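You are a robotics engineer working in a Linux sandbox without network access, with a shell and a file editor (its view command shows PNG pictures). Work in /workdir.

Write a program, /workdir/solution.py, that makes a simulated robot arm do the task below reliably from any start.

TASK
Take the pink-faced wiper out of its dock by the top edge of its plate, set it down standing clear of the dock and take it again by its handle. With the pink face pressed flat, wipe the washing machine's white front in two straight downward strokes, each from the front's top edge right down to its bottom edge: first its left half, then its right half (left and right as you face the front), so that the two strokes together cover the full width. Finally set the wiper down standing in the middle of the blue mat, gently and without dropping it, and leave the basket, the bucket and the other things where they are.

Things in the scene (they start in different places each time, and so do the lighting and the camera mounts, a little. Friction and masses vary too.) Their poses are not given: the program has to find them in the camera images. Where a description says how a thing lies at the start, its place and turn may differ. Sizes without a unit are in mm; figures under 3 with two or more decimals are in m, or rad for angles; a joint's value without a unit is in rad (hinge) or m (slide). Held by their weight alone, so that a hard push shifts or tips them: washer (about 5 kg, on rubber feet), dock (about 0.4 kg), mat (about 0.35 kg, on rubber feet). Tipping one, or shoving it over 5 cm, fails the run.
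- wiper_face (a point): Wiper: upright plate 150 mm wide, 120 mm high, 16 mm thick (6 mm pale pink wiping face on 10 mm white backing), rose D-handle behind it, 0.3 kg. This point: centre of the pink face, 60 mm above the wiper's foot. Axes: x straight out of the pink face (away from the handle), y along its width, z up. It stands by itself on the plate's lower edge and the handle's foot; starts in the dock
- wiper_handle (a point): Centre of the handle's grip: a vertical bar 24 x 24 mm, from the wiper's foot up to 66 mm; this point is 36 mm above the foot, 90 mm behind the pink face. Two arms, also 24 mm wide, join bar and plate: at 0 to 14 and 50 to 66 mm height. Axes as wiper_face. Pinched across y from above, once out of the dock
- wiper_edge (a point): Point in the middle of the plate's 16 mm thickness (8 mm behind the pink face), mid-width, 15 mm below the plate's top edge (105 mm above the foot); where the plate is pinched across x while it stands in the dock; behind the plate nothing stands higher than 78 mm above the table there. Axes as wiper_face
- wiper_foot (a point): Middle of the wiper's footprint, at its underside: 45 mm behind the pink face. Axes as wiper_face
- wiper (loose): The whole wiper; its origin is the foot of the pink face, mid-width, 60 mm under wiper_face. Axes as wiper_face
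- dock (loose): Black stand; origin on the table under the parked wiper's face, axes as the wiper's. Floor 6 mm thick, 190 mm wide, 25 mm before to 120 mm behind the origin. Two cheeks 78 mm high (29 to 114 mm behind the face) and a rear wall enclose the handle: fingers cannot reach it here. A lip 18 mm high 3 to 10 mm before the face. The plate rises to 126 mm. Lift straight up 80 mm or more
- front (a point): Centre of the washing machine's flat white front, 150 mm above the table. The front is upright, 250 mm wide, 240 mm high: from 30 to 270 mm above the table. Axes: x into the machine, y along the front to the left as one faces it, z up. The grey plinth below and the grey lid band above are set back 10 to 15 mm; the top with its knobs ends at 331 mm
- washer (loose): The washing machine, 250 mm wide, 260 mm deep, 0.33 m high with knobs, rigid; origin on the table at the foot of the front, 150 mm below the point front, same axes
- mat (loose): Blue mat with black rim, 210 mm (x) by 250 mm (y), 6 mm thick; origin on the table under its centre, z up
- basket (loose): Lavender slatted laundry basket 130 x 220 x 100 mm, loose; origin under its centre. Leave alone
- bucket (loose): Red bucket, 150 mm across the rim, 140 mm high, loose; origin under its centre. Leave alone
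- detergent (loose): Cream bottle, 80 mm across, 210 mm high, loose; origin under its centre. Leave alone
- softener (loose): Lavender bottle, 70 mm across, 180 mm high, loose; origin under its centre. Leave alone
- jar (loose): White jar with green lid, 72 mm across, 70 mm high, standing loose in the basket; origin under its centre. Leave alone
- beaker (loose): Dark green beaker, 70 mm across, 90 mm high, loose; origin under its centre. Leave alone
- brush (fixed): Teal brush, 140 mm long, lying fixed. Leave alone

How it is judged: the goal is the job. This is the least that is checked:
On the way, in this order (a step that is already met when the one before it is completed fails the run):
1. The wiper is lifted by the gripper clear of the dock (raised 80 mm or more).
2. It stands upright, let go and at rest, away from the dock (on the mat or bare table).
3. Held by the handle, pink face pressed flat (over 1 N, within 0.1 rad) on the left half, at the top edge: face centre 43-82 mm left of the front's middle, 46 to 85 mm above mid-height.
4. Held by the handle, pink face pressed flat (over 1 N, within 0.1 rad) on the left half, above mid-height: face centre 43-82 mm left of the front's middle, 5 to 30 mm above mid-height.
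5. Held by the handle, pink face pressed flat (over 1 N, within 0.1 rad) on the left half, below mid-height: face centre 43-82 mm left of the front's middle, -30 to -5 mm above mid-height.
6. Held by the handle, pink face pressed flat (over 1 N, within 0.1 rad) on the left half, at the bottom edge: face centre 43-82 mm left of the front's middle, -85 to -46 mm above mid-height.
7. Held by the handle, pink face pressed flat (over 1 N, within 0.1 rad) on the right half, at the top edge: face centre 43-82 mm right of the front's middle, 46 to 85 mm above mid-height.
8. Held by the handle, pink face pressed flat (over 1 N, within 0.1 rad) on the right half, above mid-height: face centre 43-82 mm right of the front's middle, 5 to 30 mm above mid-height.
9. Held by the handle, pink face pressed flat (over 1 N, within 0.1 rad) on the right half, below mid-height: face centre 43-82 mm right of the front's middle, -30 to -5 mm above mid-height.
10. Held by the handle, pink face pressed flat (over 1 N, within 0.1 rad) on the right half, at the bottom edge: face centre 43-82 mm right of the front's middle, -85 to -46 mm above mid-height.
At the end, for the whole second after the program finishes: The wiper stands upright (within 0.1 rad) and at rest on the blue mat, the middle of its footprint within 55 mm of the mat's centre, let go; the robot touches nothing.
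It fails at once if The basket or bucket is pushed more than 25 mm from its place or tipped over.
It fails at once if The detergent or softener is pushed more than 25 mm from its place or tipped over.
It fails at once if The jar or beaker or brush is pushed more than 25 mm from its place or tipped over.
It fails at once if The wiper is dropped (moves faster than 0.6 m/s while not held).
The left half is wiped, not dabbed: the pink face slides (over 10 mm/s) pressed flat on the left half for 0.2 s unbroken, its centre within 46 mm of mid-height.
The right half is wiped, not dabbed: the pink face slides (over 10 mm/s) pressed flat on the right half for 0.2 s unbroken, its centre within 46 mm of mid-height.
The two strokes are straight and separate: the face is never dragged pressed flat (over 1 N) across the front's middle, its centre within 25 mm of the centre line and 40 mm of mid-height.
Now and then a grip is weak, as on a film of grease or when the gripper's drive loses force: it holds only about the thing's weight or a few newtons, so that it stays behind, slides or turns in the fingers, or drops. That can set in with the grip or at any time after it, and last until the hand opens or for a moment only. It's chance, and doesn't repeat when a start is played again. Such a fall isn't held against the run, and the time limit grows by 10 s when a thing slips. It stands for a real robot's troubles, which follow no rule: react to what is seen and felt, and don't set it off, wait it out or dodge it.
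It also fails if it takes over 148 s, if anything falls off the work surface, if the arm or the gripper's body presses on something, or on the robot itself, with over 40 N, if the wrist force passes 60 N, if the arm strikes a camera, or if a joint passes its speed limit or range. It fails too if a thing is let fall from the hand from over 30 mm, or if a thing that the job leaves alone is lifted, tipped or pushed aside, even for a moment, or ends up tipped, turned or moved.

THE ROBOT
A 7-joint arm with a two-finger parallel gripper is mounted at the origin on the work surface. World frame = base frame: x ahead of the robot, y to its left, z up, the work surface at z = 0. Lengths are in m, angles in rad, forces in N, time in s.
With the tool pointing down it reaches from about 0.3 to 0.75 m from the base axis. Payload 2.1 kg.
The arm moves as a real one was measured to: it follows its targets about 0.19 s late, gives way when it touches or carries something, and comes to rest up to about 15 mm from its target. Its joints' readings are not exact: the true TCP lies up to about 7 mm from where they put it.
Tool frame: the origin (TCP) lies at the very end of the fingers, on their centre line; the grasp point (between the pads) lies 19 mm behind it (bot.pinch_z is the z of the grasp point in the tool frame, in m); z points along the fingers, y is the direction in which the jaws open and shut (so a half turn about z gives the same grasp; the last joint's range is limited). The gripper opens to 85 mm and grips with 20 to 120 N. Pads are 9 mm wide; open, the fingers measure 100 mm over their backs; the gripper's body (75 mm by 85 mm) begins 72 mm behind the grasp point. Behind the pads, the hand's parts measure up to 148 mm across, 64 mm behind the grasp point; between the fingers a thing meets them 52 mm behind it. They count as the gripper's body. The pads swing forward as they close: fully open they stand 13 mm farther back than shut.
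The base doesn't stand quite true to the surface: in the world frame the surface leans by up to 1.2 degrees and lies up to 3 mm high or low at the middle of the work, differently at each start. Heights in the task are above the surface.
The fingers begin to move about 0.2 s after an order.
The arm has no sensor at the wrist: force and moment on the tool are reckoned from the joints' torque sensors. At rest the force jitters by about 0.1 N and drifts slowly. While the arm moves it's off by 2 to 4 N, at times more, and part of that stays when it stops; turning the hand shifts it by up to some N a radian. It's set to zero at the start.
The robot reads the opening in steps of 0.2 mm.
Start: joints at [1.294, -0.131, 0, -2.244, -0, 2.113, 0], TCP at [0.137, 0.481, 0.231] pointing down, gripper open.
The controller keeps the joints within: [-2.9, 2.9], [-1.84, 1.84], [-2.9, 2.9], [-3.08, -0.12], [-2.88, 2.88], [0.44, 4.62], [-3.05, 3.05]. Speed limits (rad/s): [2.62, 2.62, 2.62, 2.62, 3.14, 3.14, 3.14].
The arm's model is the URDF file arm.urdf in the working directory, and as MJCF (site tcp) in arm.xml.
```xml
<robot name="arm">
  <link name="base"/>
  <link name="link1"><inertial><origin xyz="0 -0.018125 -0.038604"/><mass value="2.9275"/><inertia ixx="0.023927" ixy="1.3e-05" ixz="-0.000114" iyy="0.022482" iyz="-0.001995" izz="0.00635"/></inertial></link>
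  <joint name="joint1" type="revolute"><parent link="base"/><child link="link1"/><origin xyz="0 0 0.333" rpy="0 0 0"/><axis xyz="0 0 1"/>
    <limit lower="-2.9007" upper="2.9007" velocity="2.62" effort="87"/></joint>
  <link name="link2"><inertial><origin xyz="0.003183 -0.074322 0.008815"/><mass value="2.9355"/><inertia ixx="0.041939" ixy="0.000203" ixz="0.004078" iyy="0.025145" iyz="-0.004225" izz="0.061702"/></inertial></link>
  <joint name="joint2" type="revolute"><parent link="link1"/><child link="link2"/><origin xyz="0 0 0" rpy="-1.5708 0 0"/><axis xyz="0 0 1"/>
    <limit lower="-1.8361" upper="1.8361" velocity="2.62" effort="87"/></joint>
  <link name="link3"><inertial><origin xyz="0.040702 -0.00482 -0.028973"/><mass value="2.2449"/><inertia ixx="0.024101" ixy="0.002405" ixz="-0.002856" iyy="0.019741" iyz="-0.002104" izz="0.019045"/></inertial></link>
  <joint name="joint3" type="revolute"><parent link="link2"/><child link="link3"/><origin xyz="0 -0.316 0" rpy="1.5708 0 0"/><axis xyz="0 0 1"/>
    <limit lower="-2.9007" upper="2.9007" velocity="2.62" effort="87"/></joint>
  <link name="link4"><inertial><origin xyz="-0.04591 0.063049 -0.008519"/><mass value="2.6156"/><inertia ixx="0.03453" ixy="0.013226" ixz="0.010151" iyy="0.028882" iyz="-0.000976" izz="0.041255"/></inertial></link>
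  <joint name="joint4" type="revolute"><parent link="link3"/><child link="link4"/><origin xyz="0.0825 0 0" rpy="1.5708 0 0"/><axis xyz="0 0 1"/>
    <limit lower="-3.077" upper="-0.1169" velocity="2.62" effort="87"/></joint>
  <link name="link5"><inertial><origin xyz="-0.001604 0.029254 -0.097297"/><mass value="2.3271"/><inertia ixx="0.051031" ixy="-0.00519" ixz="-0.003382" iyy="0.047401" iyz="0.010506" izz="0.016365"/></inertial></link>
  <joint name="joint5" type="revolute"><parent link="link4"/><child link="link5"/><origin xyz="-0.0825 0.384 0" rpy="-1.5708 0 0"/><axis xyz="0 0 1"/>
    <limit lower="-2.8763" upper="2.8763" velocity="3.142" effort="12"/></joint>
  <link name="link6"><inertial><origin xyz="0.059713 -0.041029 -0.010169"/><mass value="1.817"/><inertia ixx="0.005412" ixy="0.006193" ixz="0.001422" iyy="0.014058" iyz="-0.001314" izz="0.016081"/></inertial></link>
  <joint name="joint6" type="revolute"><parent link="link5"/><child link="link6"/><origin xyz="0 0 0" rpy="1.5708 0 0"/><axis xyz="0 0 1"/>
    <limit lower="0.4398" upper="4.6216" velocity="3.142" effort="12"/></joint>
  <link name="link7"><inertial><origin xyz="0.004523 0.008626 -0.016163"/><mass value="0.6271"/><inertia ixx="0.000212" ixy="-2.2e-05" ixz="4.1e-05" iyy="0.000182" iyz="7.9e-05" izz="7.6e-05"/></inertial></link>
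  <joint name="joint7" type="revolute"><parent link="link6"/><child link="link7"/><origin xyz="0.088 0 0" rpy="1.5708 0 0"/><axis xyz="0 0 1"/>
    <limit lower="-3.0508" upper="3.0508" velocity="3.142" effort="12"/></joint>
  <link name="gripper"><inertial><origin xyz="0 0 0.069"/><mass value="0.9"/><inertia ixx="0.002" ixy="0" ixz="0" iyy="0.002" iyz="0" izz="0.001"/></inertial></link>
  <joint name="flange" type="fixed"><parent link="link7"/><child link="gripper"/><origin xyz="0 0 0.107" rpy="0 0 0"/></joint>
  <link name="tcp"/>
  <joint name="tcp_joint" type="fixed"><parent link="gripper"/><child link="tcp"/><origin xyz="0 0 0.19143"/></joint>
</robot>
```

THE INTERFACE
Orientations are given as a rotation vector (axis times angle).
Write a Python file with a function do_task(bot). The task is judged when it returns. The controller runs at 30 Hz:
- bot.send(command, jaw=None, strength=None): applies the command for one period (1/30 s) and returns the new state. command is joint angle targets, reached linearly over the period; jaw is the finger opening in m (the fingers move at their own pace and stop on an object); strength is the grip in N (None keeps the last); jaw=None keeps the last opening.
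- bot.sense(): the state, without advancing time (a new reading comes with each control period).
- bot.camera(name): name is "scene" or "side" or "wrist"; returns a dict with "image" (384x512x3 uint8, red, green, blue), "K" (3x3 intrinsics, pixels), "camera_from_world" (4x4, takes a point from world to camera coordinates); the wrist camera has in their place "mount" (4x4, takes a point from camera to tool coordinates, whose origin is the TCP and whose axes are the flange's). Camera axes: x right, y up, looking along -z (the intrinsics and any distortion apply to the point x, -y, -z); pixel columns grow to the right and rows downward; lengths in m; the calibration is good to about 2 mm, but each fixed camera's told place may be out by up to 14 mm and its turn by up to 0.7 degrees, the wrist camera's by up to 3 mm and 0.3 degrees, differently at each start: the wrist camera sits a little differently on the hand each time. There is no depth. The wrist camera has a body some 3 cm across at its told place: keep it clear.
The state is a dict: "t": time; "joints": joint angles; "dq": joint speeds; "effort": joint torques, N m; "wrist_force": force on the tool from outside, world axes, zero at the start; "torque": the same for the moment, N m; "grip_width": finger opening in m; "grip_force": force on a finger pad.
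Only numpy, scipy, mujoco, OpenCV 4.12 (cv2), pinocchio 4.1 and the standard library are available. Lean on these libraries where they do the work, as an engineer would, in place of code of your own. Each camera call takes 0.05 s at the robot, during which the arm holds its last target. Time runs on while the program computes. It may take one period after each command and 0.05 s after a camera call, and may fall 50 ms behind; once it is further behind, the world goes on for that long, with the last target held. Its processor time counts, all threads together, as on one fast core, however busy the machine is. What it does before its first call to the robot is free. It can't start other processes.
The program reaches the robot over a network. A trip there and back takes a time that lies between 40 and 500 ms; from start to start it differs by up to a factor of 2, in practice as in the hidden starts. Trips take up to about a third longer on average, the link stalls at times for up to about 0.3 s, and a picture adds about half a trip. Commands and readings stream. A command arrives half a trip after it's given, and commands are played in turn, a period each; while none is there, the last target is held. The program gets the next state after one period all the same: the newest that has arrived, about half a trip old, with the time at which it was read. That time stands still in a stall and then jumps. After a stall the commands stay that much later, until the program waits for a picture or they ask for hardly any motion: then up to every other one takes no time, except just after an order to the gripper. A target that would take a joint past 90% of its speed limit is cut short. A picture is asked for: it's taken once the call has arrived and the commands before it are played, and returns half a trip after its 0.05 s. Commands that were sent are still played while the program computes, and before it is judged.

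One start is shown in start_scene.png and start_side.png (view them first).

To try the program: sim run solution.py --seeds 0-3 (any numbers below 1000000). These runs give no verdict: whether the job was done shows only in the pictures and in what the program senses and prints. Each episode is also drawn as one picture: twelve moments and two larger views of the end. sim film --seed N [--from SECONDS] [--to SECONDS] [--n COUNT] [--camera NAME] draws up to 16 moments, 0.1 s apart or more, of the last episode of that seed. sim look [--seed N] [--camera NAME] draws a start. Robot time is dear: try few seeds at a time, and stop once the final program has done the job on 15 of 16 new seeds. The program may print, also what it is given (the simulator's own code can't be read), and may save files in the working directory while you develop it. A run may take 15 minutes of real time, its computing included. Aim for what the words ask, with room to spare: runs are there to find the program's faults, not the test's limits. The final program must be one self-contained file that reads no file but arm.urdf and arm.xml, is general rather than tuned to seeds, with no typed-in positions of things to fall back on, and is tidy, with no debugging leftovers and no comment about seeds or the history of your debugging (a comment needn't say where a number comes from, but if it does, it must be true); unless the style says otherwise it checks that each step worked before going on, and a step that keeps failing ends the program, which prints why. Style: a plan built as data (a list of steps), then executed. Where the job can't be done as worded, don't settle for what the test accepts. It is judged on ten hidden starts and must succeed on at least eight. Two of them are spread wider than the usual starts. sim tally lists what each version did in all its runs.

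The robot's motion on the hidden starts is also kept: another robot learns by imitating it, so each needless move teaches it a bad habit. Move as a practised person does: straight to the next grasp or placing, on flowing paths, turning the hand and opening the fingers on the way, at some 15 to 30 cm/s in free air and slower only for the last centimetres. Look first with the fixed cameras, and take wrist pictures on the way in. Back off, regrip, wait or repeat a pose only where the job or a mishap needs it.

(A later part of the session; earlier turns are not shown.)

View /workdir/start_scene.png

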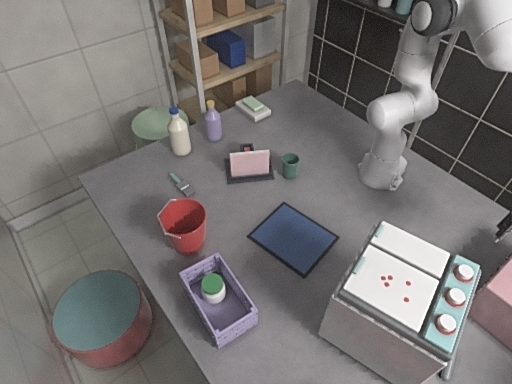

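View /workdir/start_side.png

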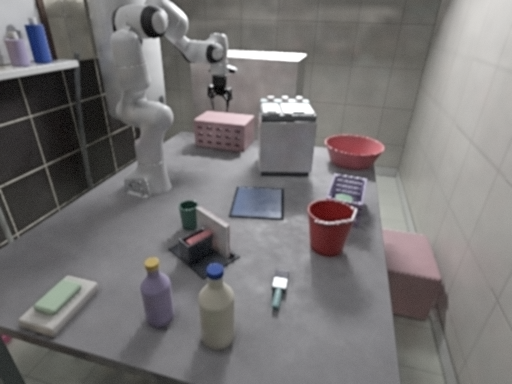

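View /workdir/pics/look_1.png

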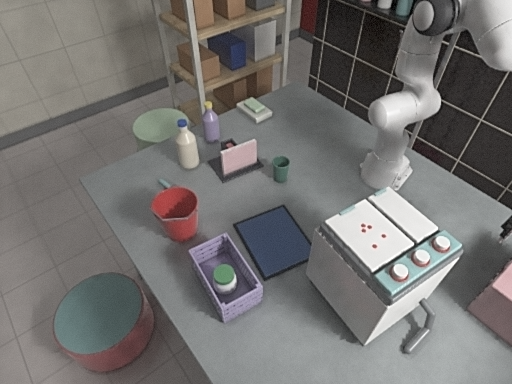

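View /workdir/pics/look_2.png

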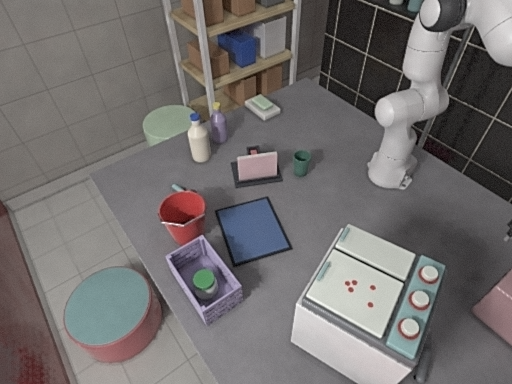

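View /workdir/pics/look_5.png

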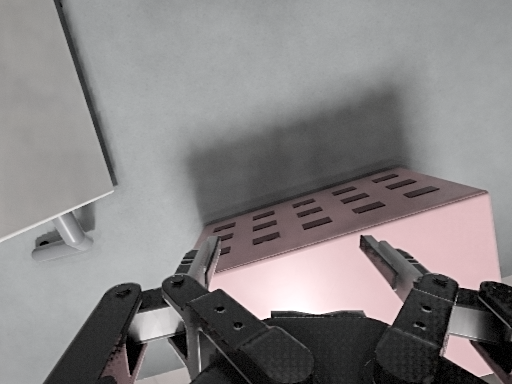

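```bash
mkdir -p /workdir/dev /workdir/data; cd /workdir; cat > dev/cap.py <<'E'
import numpy as np, pickle, time, os
def do_task(bot):
    out={}
    s=bot.sense(); print(s, bot.pinch_z, [a for a in dir(bot) if not a.startswith('_')])
    for n in ("scene","side","wrist"):
        c=bot.camera(n); out[n]=c
        print(n,{k:(np.round(v,4).tolist() if k!='image' else 0) for k,v in c.items()}, bot.sense()['t'])
    out['state']=s
    i=len(os.listdir('/workdir/data'))
    pickle.dump(out,open('/workdir/data/cap_%d_%d.pkl'%(i,int(out['scene']['image'].astype(int).sum())%100000),'wb'))
E
time sim run dev/cap.py --seeds 0-1; ls data
```

```text
seed 0: ran (3.68 s)
  peaks (forces smoothed over 0.04 s; joint_speed as a share of its limit): {'wrist_N': 0.09, 'joint_speed': 0.0}
  printed:
    {'t': 0.0, 'joints': array([ 1.29399854e+00, -1.32157474e-01, -7.86472500e-04, -2.24306542e+00,
            3.40542343e-08,  2.11274401e+00,  2.66607146e-06]), 'dq': array([-1.06485915e-03, -2.82972984e-04, -8.93506691e-04,  1.69521438e-04,
            4.78826522e-04,  1.63857668e-03, -4.51017391e-05]), 'effort': array([ -0.05283166, -26.28966292,  -0.07454251,  22.8614404 ,
             0.67803867,   2.29295942,   0.04512267]), 'wrist_force': array([0., 0., 0.]), 'torque': array([-0.00294334, -0.00190386, -0.00442725]), 'grip_force': 0.0, 'grip_width': 0.085409} -0.0187 ['PlanningError', 'camera', 'pinch_z', 'send', 'sense']
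    scene {'image': 0, 'K': [[353.3209, 0.0, 259.3377], [0.0, 353.3209, 196.7895], [0.0, 0.0, 1.0]], 'camera_from_world': [[-0.776, 0.6304, 0.0201, 0.4727], [-0.4665, -0.5951, 0.6544, 0.0727], [0.4245, 0.4984, 0.7559, -1.4384], [0.0, 0.0, 0.0, 1.0]]} 0.575
    side {'image': 0, 'K': [[325.5325, 0.0, 255.6298], [0.0, 325.5325, 188.876], [0.0, 0.0, 1.0]], 'camera_from_world': [[0.9775, 0.2105, -0.0151, -0.4628], [-0.0927, 0.4925, 0.8654, 0.0208], [0.1896, -0.8445, 0.5009, -1.4272], [0.0, 0.0, 0.0, 1.0]]} 1.3417
    wrist {'image': 0, 'K': [[276.4565, 0.0, 259.1655], [0.0, 276.4565, 192.424], [0.0, 0.0, 1.0]], 'mount': [[0.0005, -0.9696, -0.2445, -0.0693], [-1.0, -0.0007, 0.0005, 0.0166], [-0.0007, 0.2445, -0.9696, -0.1718], [0.0, 0.0, 0.0, 1.0]]} 2.125
seed 1: ran (3.05 s)
  peaks (forces smoothed over 0.04 s; joint_speed as a share of its limit): {'wrist_N': 0.06, 'joint_speed': 0.0}
  printed:
    {'t': 0.0, 'joints': array([ 1.29400025e+00, -1.32140762e-01, -7.96779835e-04, -2.24306327e+00,
            3.61088823e-07,  2.11275344e+00, -6.57323627e-07]), 'dq': array([-0.00080315, -0.00053882,  0.00081422,  0.00017577,  0.00044619,
            0.00065453,  0.00044383]), 'effort': array([ -0.37596332, -25.7974666 ,  -0.42287036,  23.05291207,
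             0.72670237,   2.34892854,   0.04360249]), 'wrist_force': array([0., 0., 0.]), 'torque': array([ 0.00436886, -0.00999574,  0.00295734]), 'grip_force': 0.0, 'grip_width': 0.085409} -0.0187 ['PlanningError', 'camera', 'pinch_z', 'send', 'sense']
    scene {'image': 0, 'K': [[353.3209, 0.0, 259.3377], [0.0, 353.3209, 196.7895], [0.0, 0.0, 1.0]], 'camera_from_world': [[-0.7997, 0.6004, -0.0008, 0.5138], [-0.4513, -0.6004, 0.6602, 0.0939], [0.3959, 0.5283, 0.7511, -1.4196], [0.0, 0.0, 0.0, 1.0]]} 0.4
    side {'image': 0, 'K': [[325.5325, 0.0, 255.6298], [0.0, 325.5325, 188.876], [0.0, 0.0, 1.0]], 'camera_from_world': [[0.9707, 0.2386, -0.0265, -0.4469], [-0.0962, 0.4877, 0.8677, 0.0149], [0.22, -0.8398, 0.4964, -1.4437], [0.0, 0.0, 0.0, 1.0]]} 0.9917
    wrist {'image': 0, 'K': [[276.4565, 0.0, 259.1655], [0.0, 276.4565, 192.424], [0.0, 0.0, 1.0]], 'mount': [[0.0005, -0.9696, -0.2445, -0.0693], [-1.0, -0.0007, 0.0005, 0.0166], [-0.0007, 0.2445, -0.9696, -0.1718], [0.0, 0.0, 0.0, 1.0]]} 1.575
2 run
cap_0_81051.pkl
cap_1_85989.pkl

real	0m11.699s
user	0m0.061s
sys	0m0.019s
```

```bash
cd /workdir; mv data/cap_0_* data/s0.pkl; mv data/cap_1_* data/s1.pkl; cat > dev/cap.py <<'E'
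import numpy as np, pickle
def do_task(bot):
    out={'state':bot.sense()}
    for n in ("scene","side","wrist"):
        out[n]=bot.camera(n)
    pickle.dump(out,open('/workdir/data/last.pkl','wb'))
    print(bot.sense()['t'])
E
for s in 2 3 4 5 6 7 8 9 10 11; do sim run dev/cap.py --seeds $s | grep -A1 printed | tail -1; mv data/last.pkl data/s$s.pkl; done
cat > dev/mont.py <<'E'
import pickle,cv2,numpy as np
for n in ('scene','side'):
    ims=[pickle.load(open(f'data/s{s}.pkl','rb'))[n]['image'][...,::-1] for s in range(12)]
    cv2.imwrite(f'pics/m_{n}.png',np.vstack([np.hstack(ims[i*4:i*4+4]) for i in range(3)]))
E
python3 dev/mont.py
```

View /workdir/pics/m_scene.png

View /workdir/pics/m_side.png

```text
    2.125
    1.3333
    1.5917
    2.0833
    2.1833
    1.4083
    1.4417
    1.8583
    2.0083
    2.1417
```

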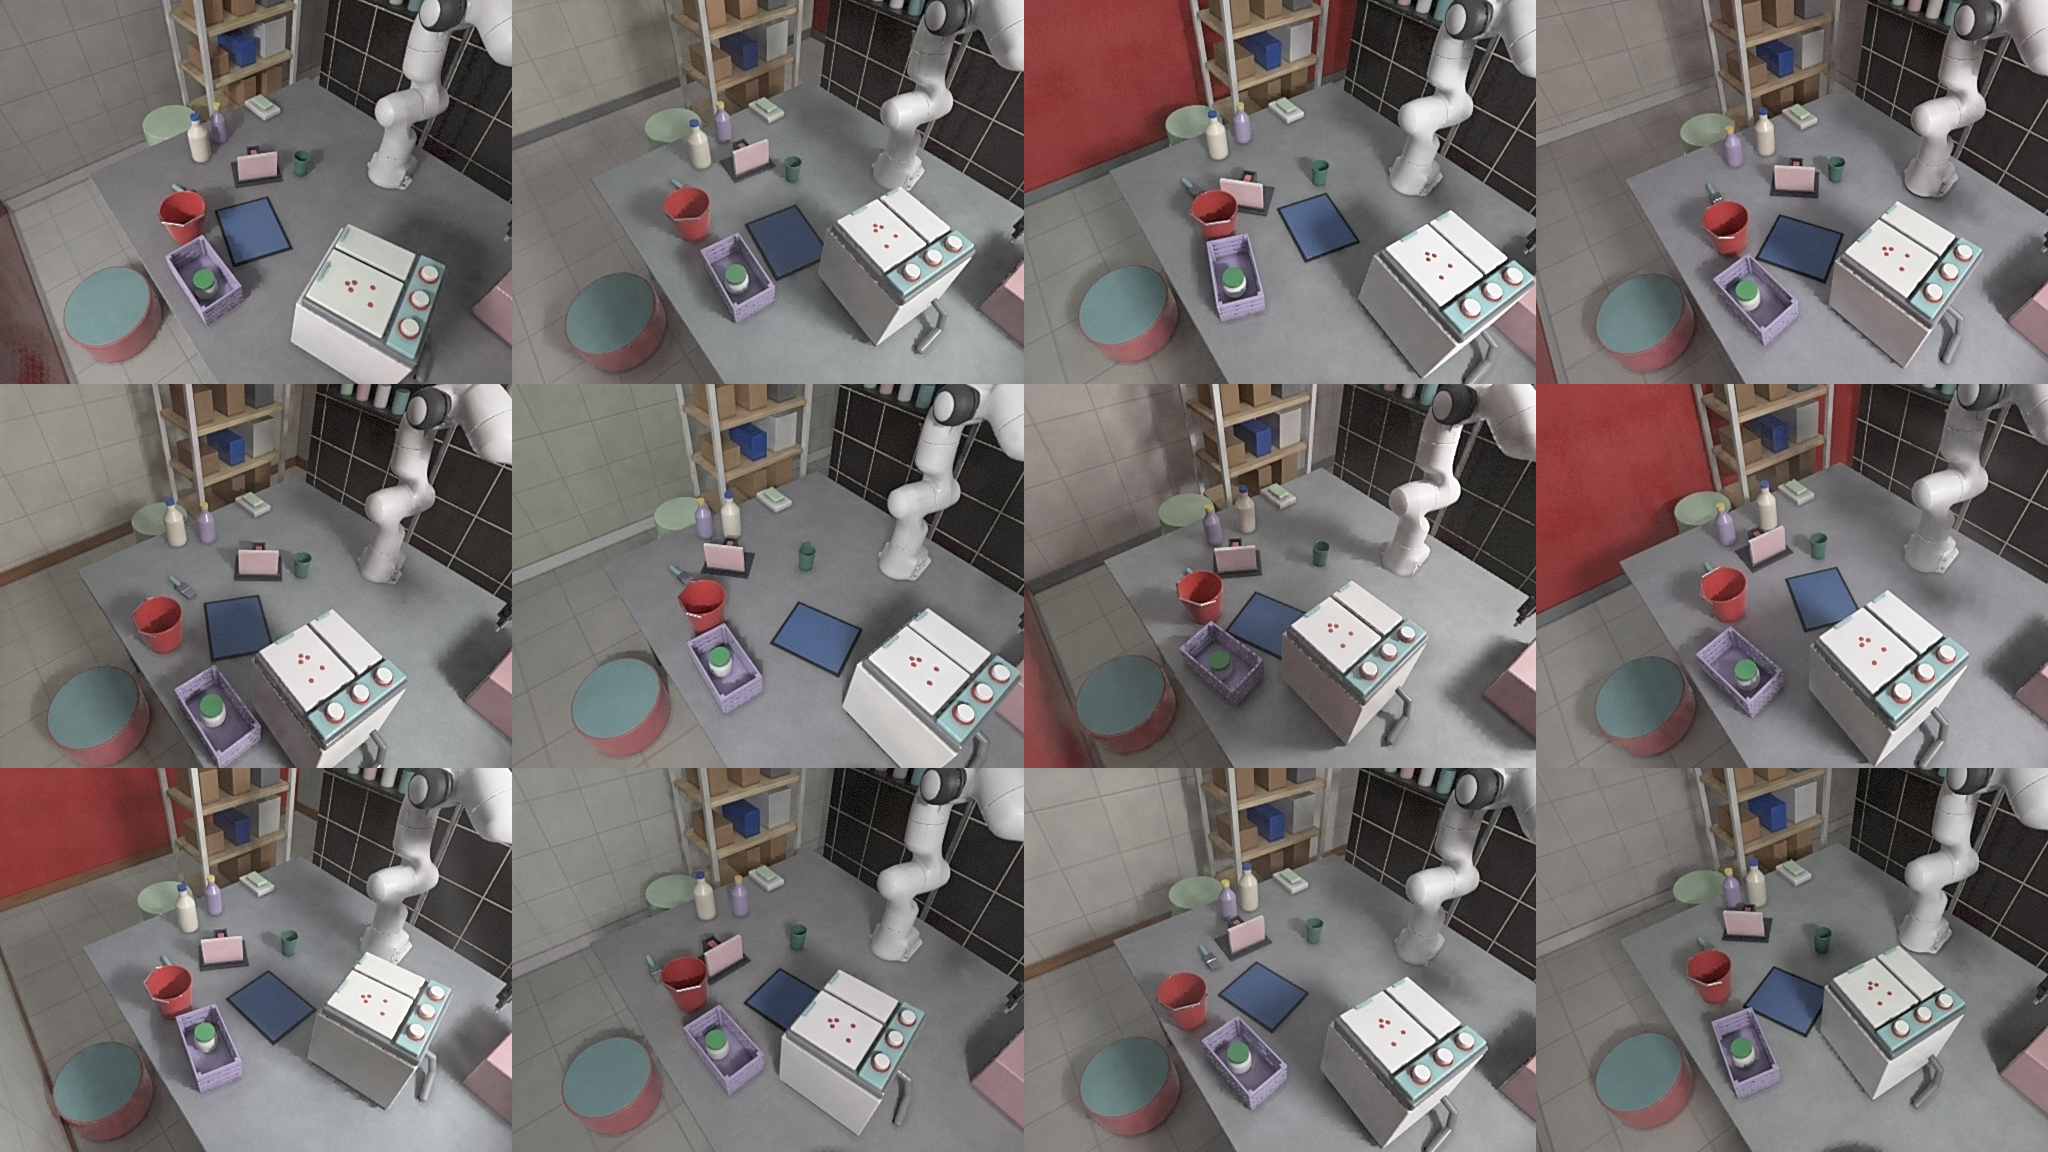

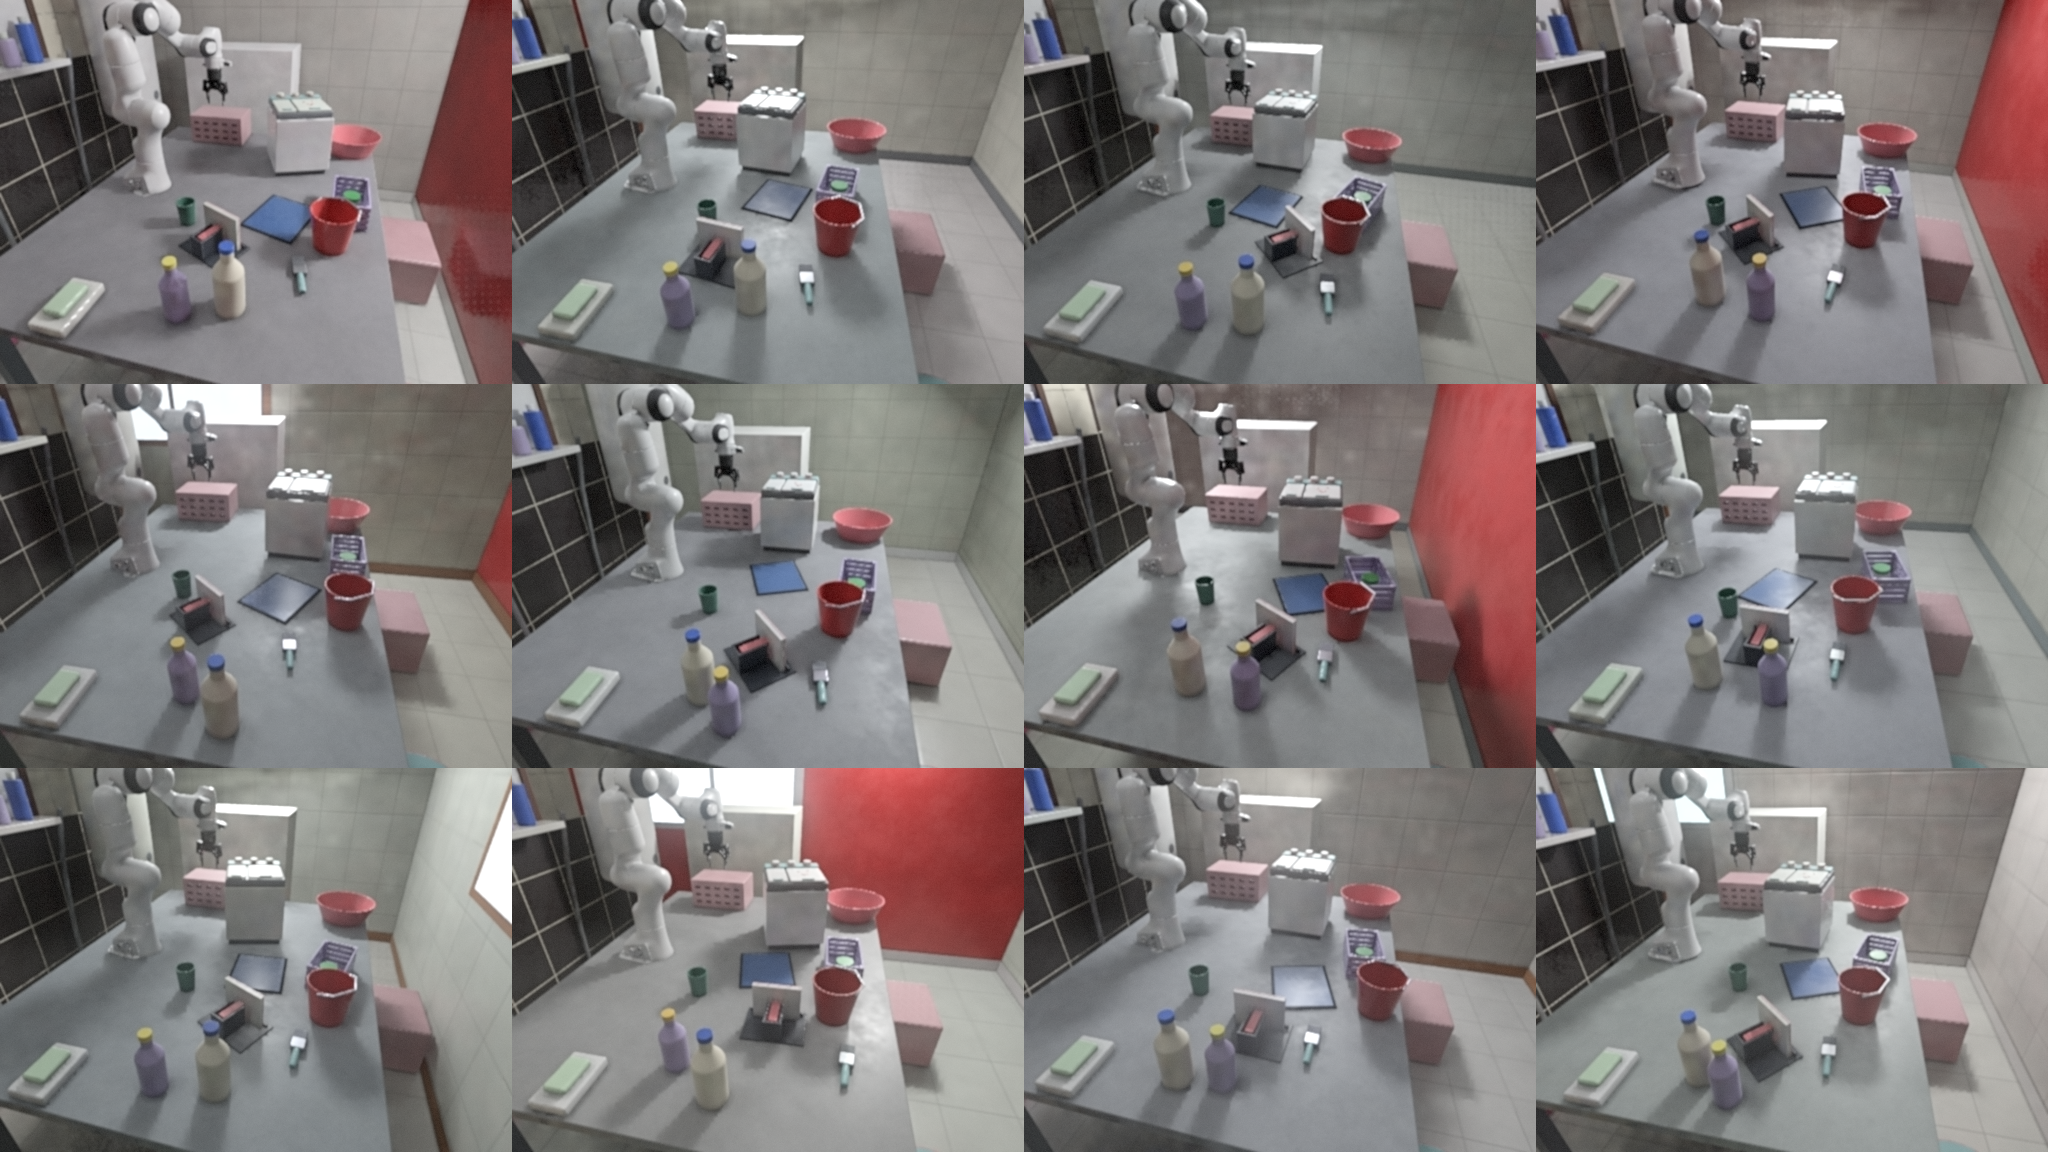

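```bash
cd /workdir; cat > dev/rect.py <<'E'
import pickle,cv2,numpy as np
def proj(c,P):
    p=P@c['camera_from_world'][:3,:3].T+c['camera_from_world'][:3,3]
    p=p*[1,-1,-1]; u=p@c['K'].T; return u[...,:2]/u[...,2:]
def rect(c,z,res=.002,x=(0,.9),y=(-.7,.7)):
    X,Y=np.meshgrid(np.arange(x[1],x[0],-res),np.arange(y[1],y[0],-res),indexing='ij')
    u=proj(c,np.stack([X,Y,0*X+z],-1)).astype(np.float32)
    im=cv2.remap(c['image'][...,::-1].copy(),u[...,0],u[...,1],cv2.INTER_CUBIC)
    for g in np.arange(-1,1,.1):
        r=int(round((x[1]-g)/res)); k=int(round((y[1]-g)/res))
        if 0<=r<im.shape[0]: im[r,::4]=(0,255,255); cv2.putText(im,'%.1f'%g,(0,r),0,.4,(0,255,255))
        if 0<=k<im.shape[1]: im[::4,k]=(0,255,255); cv2.putText(im,'%.1f'%g,(k,10),0,.4,(0,255,255))
    return im
if __name__=='__main__':
    D=[pickle.load(open(f'data/s{s}.pkl','rb')) for s in range(12)]
    ims=[rect(d['scene'],0) for d in D]
    cv2.imwrite('pics/r.png',np.vstack([np.hstack(ims[i*3:i*3+3]) for i in range(4)]))
    d=D[3]
    a=cv2.resize(d['scene']['image'][130:384,170:470,::-1],None,fx=4,fy=4,interpolation=cv2.INTER_CUBIC)
    b=cv2.resize(d['side']['image'][60:314,150:400,::-1],None,fx=4,fy=4,interpolation=cv2.INTER_CUBIC)
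    cv2.imwrite('pics/z.png',np.hstack([a,b]))
    for n in('scene','side'): print(np.linalg.inv(d[n]['camera_from_world'])[:3,3])
E
python3 dev/rect.py
```

View /workdir/pics/r.png

View /workdir/pics/z.png

```text
[0.98038388 0.50211697 1.01974921]
[ 0.72812057 -1.09612715  0.69140008]
```

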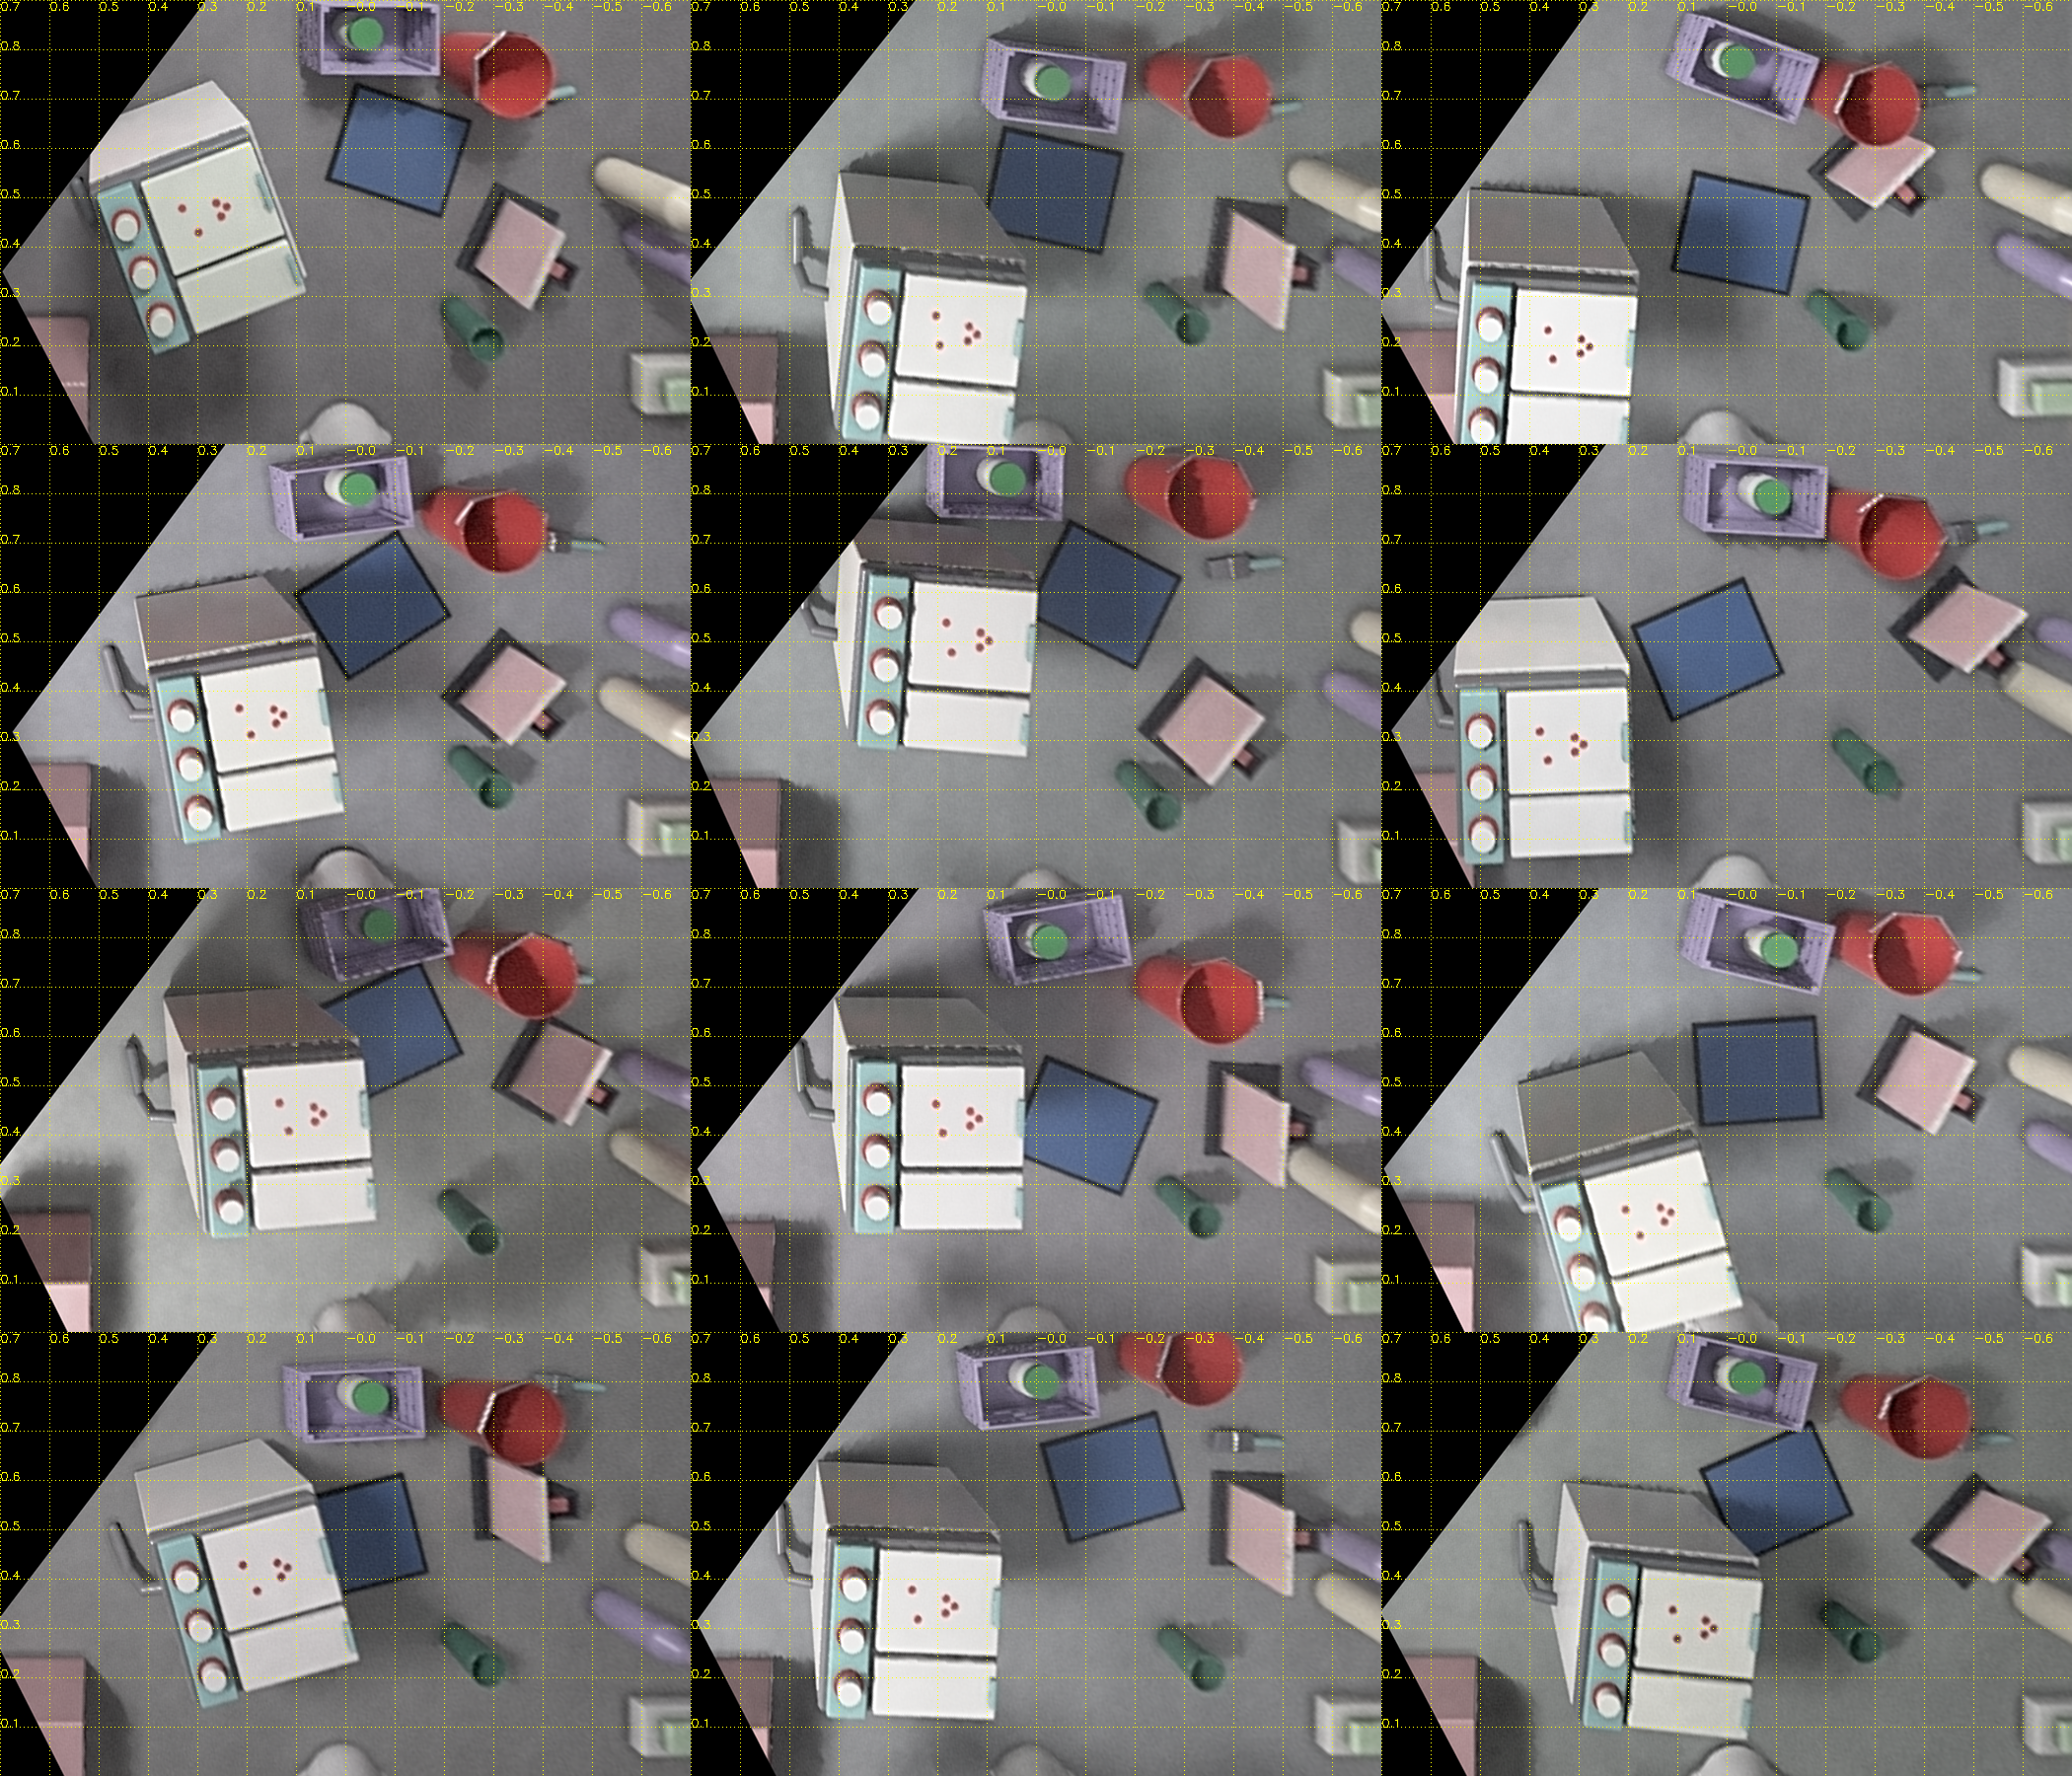

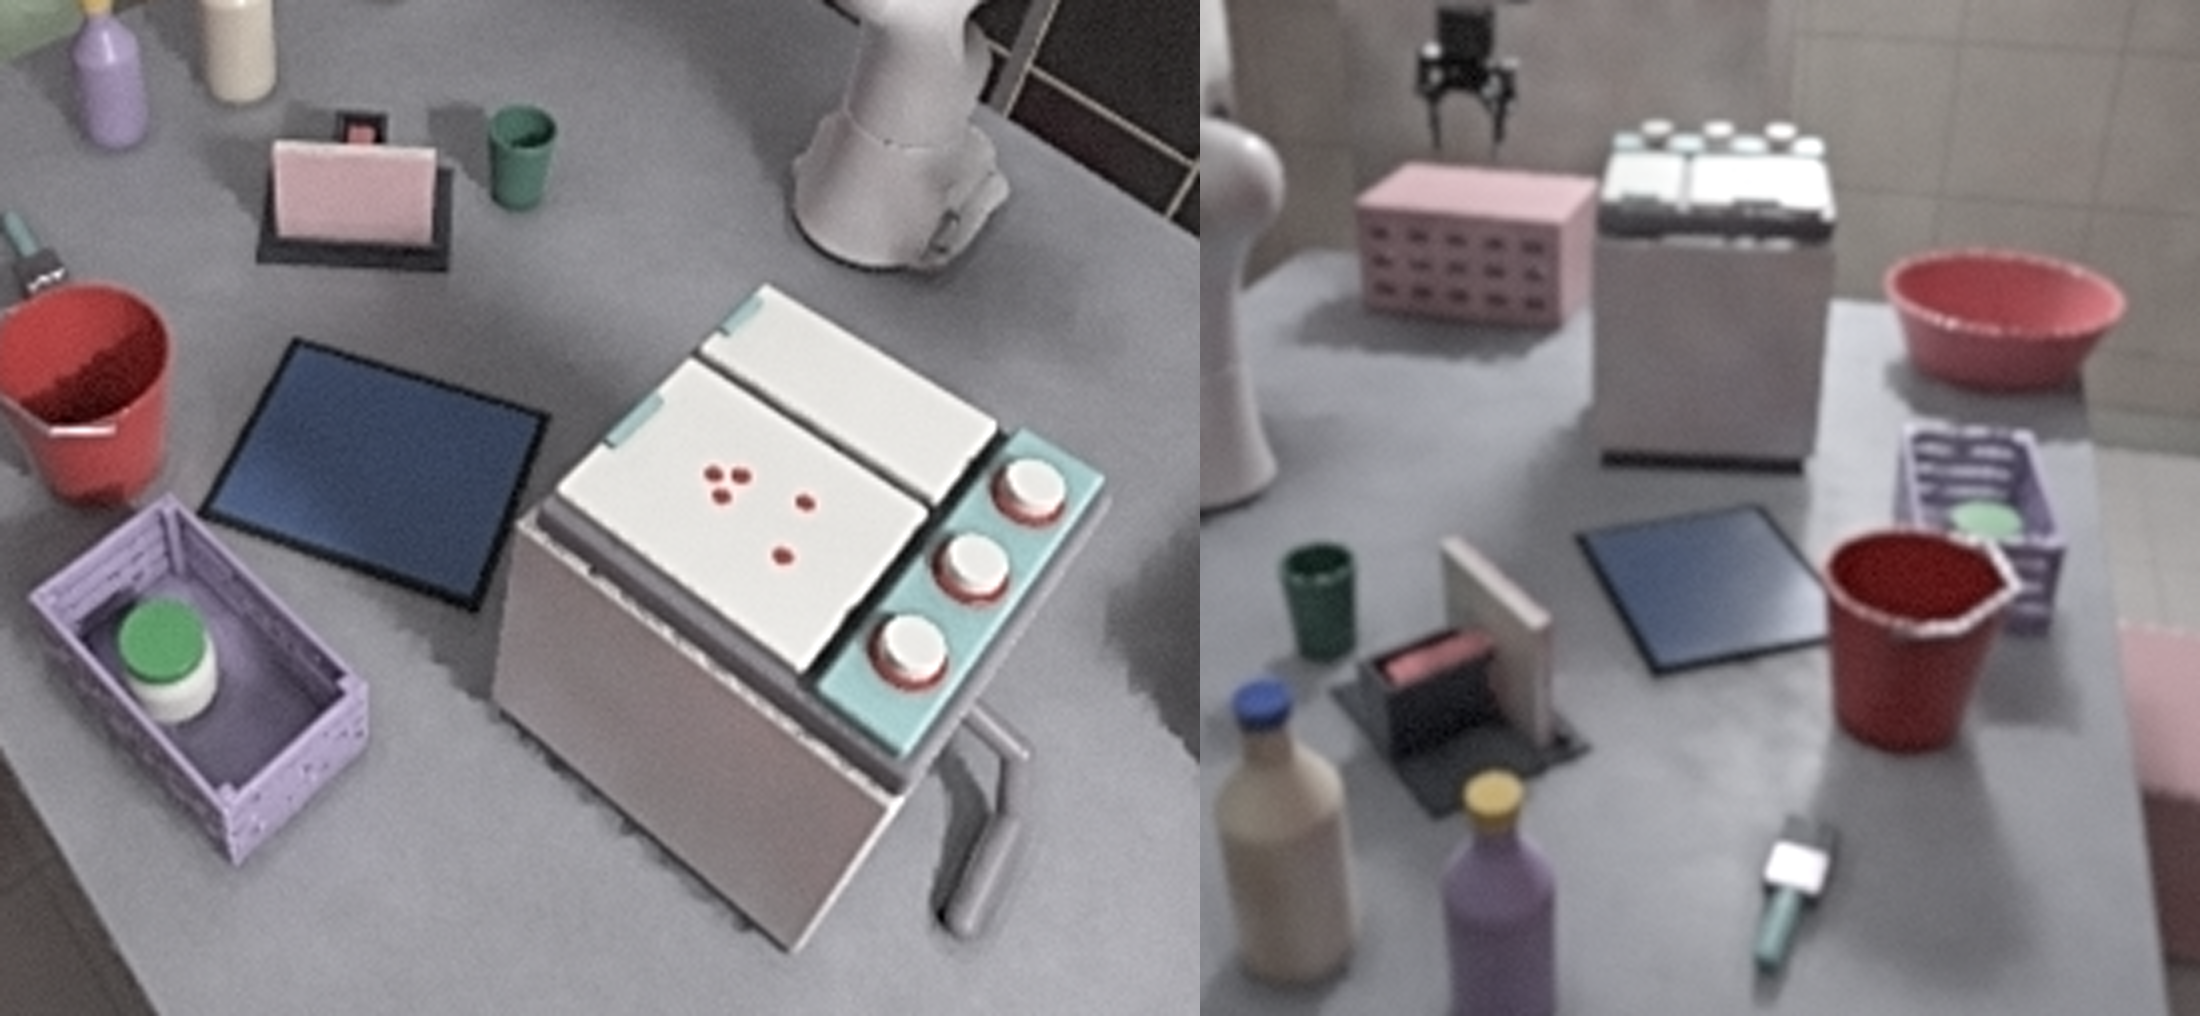

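```bash
cd /workdir; cat > dev/col.py <<'E'
import pickle,cv2,numpy as np
D=[pickle.load(open(f'data/s{s}.pkl','rb')) for s in range(12)]
ims=[]
for d in D:
    im=d['scene']['image']
    ims.append(cv2.resize(im[110:240,150:330,::-1],None,fx=2.8,fy=2.8,interpolation=cv2.INTER_CUBIC))
cv2.imwrite('pics/z.png',np.vstack([np.hstack(ims[i*4:i*4+4]) for i in range(3)]))
pts={0:[(257,167),(255,230),(418,312),(253,152),(183,220),(300,120),(370,310)],1:[(240,159),(270,240),(410,265),(230,148),(175,220),(300,120),(375,250)],6:[(212,176),(235,240),(355,277),(212,159),(176,220),(260,140),(320,265)],9:[(213,189),(265,230),(380,285),(201,176),(175,220),(270,130),(325,275)],10:[(223,167),(240,230),(430,280),(209,158),(158,235),(270,130),(365,275)]}
for s,pp in pts.items():
    im=cv2.blur(D[s]['scene']['image'],(3,3)); hsv=cv2.cvtColor(im,cv2.COLOR_RGB2HSV)
    print(s,[(im[v,u].tolist(),hsv[v,u].tolist()) for u,v in pp])
E
python3 dev/col.py
```

View /workdir/pics/z.png

```text
0 [([175, 150, 154], [175, 36, 175]), ([87, 104, 135], [109, 91, 135]), ([137, 149, 149], [90, 21, 149]), ([152, 110, 113], [178, 70, 152]), ([75, 21, 21], [0, 184, 75]), ([103, 101, 103], [150, 5, 103]), ([206, 204, 196], [24, 12, 206])]
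1 [([193, 168, 170], [178, 33, 193]), ([62, 72, 93], [110, 85, 93]), ([158, 188, 187], [89, 41, 188]), ([197, 174, 174], [0, 30, 197]), ([127, 83, 83], [0, 88, 127]), ([94, 96, 96], [90, 5, 96]), ([238, 230, 228], [6, 11, 238])]
6 [([135, 112, 115], [176, 43, 135]), ([72, 84, 109], [110, 87, 109]), ([154, 179, 178], [89, 36, 179]), ([149, 110, 113], [178, 67, 149]), ([162, 132, 135], [177, 47, 162]), ([99, 99, 98], [30, 3, 99]), ([230, 216, 215], [2, 17, 230])]
9 [([175, 149, 154], [174, 38, 175]), ([49, 59, 79], [110, 97, 79]), ([142, 171, 172], [91, 44, 172]), ([122, 79, 83], [177, 90, 122]), ([176, 154, 156], [177, 32, 176]), ([108, 107, 107], [0, 2, 108]), ([208, 204, 205], [173, 5, 208])]
10 [([187, 161, 163], [178, 35, 187]), ([72, 85, 111], [110, 90, 111]), ([165, 194, 192], [88, 38, 194]), ([126, 116, 116], [0, 20, 126]), ([78, 39, 41], [178, 128, 78]), ([126, 126, 127], [120, 2, 127]), ([238, 229, 227], [5, 12, 238])]
```

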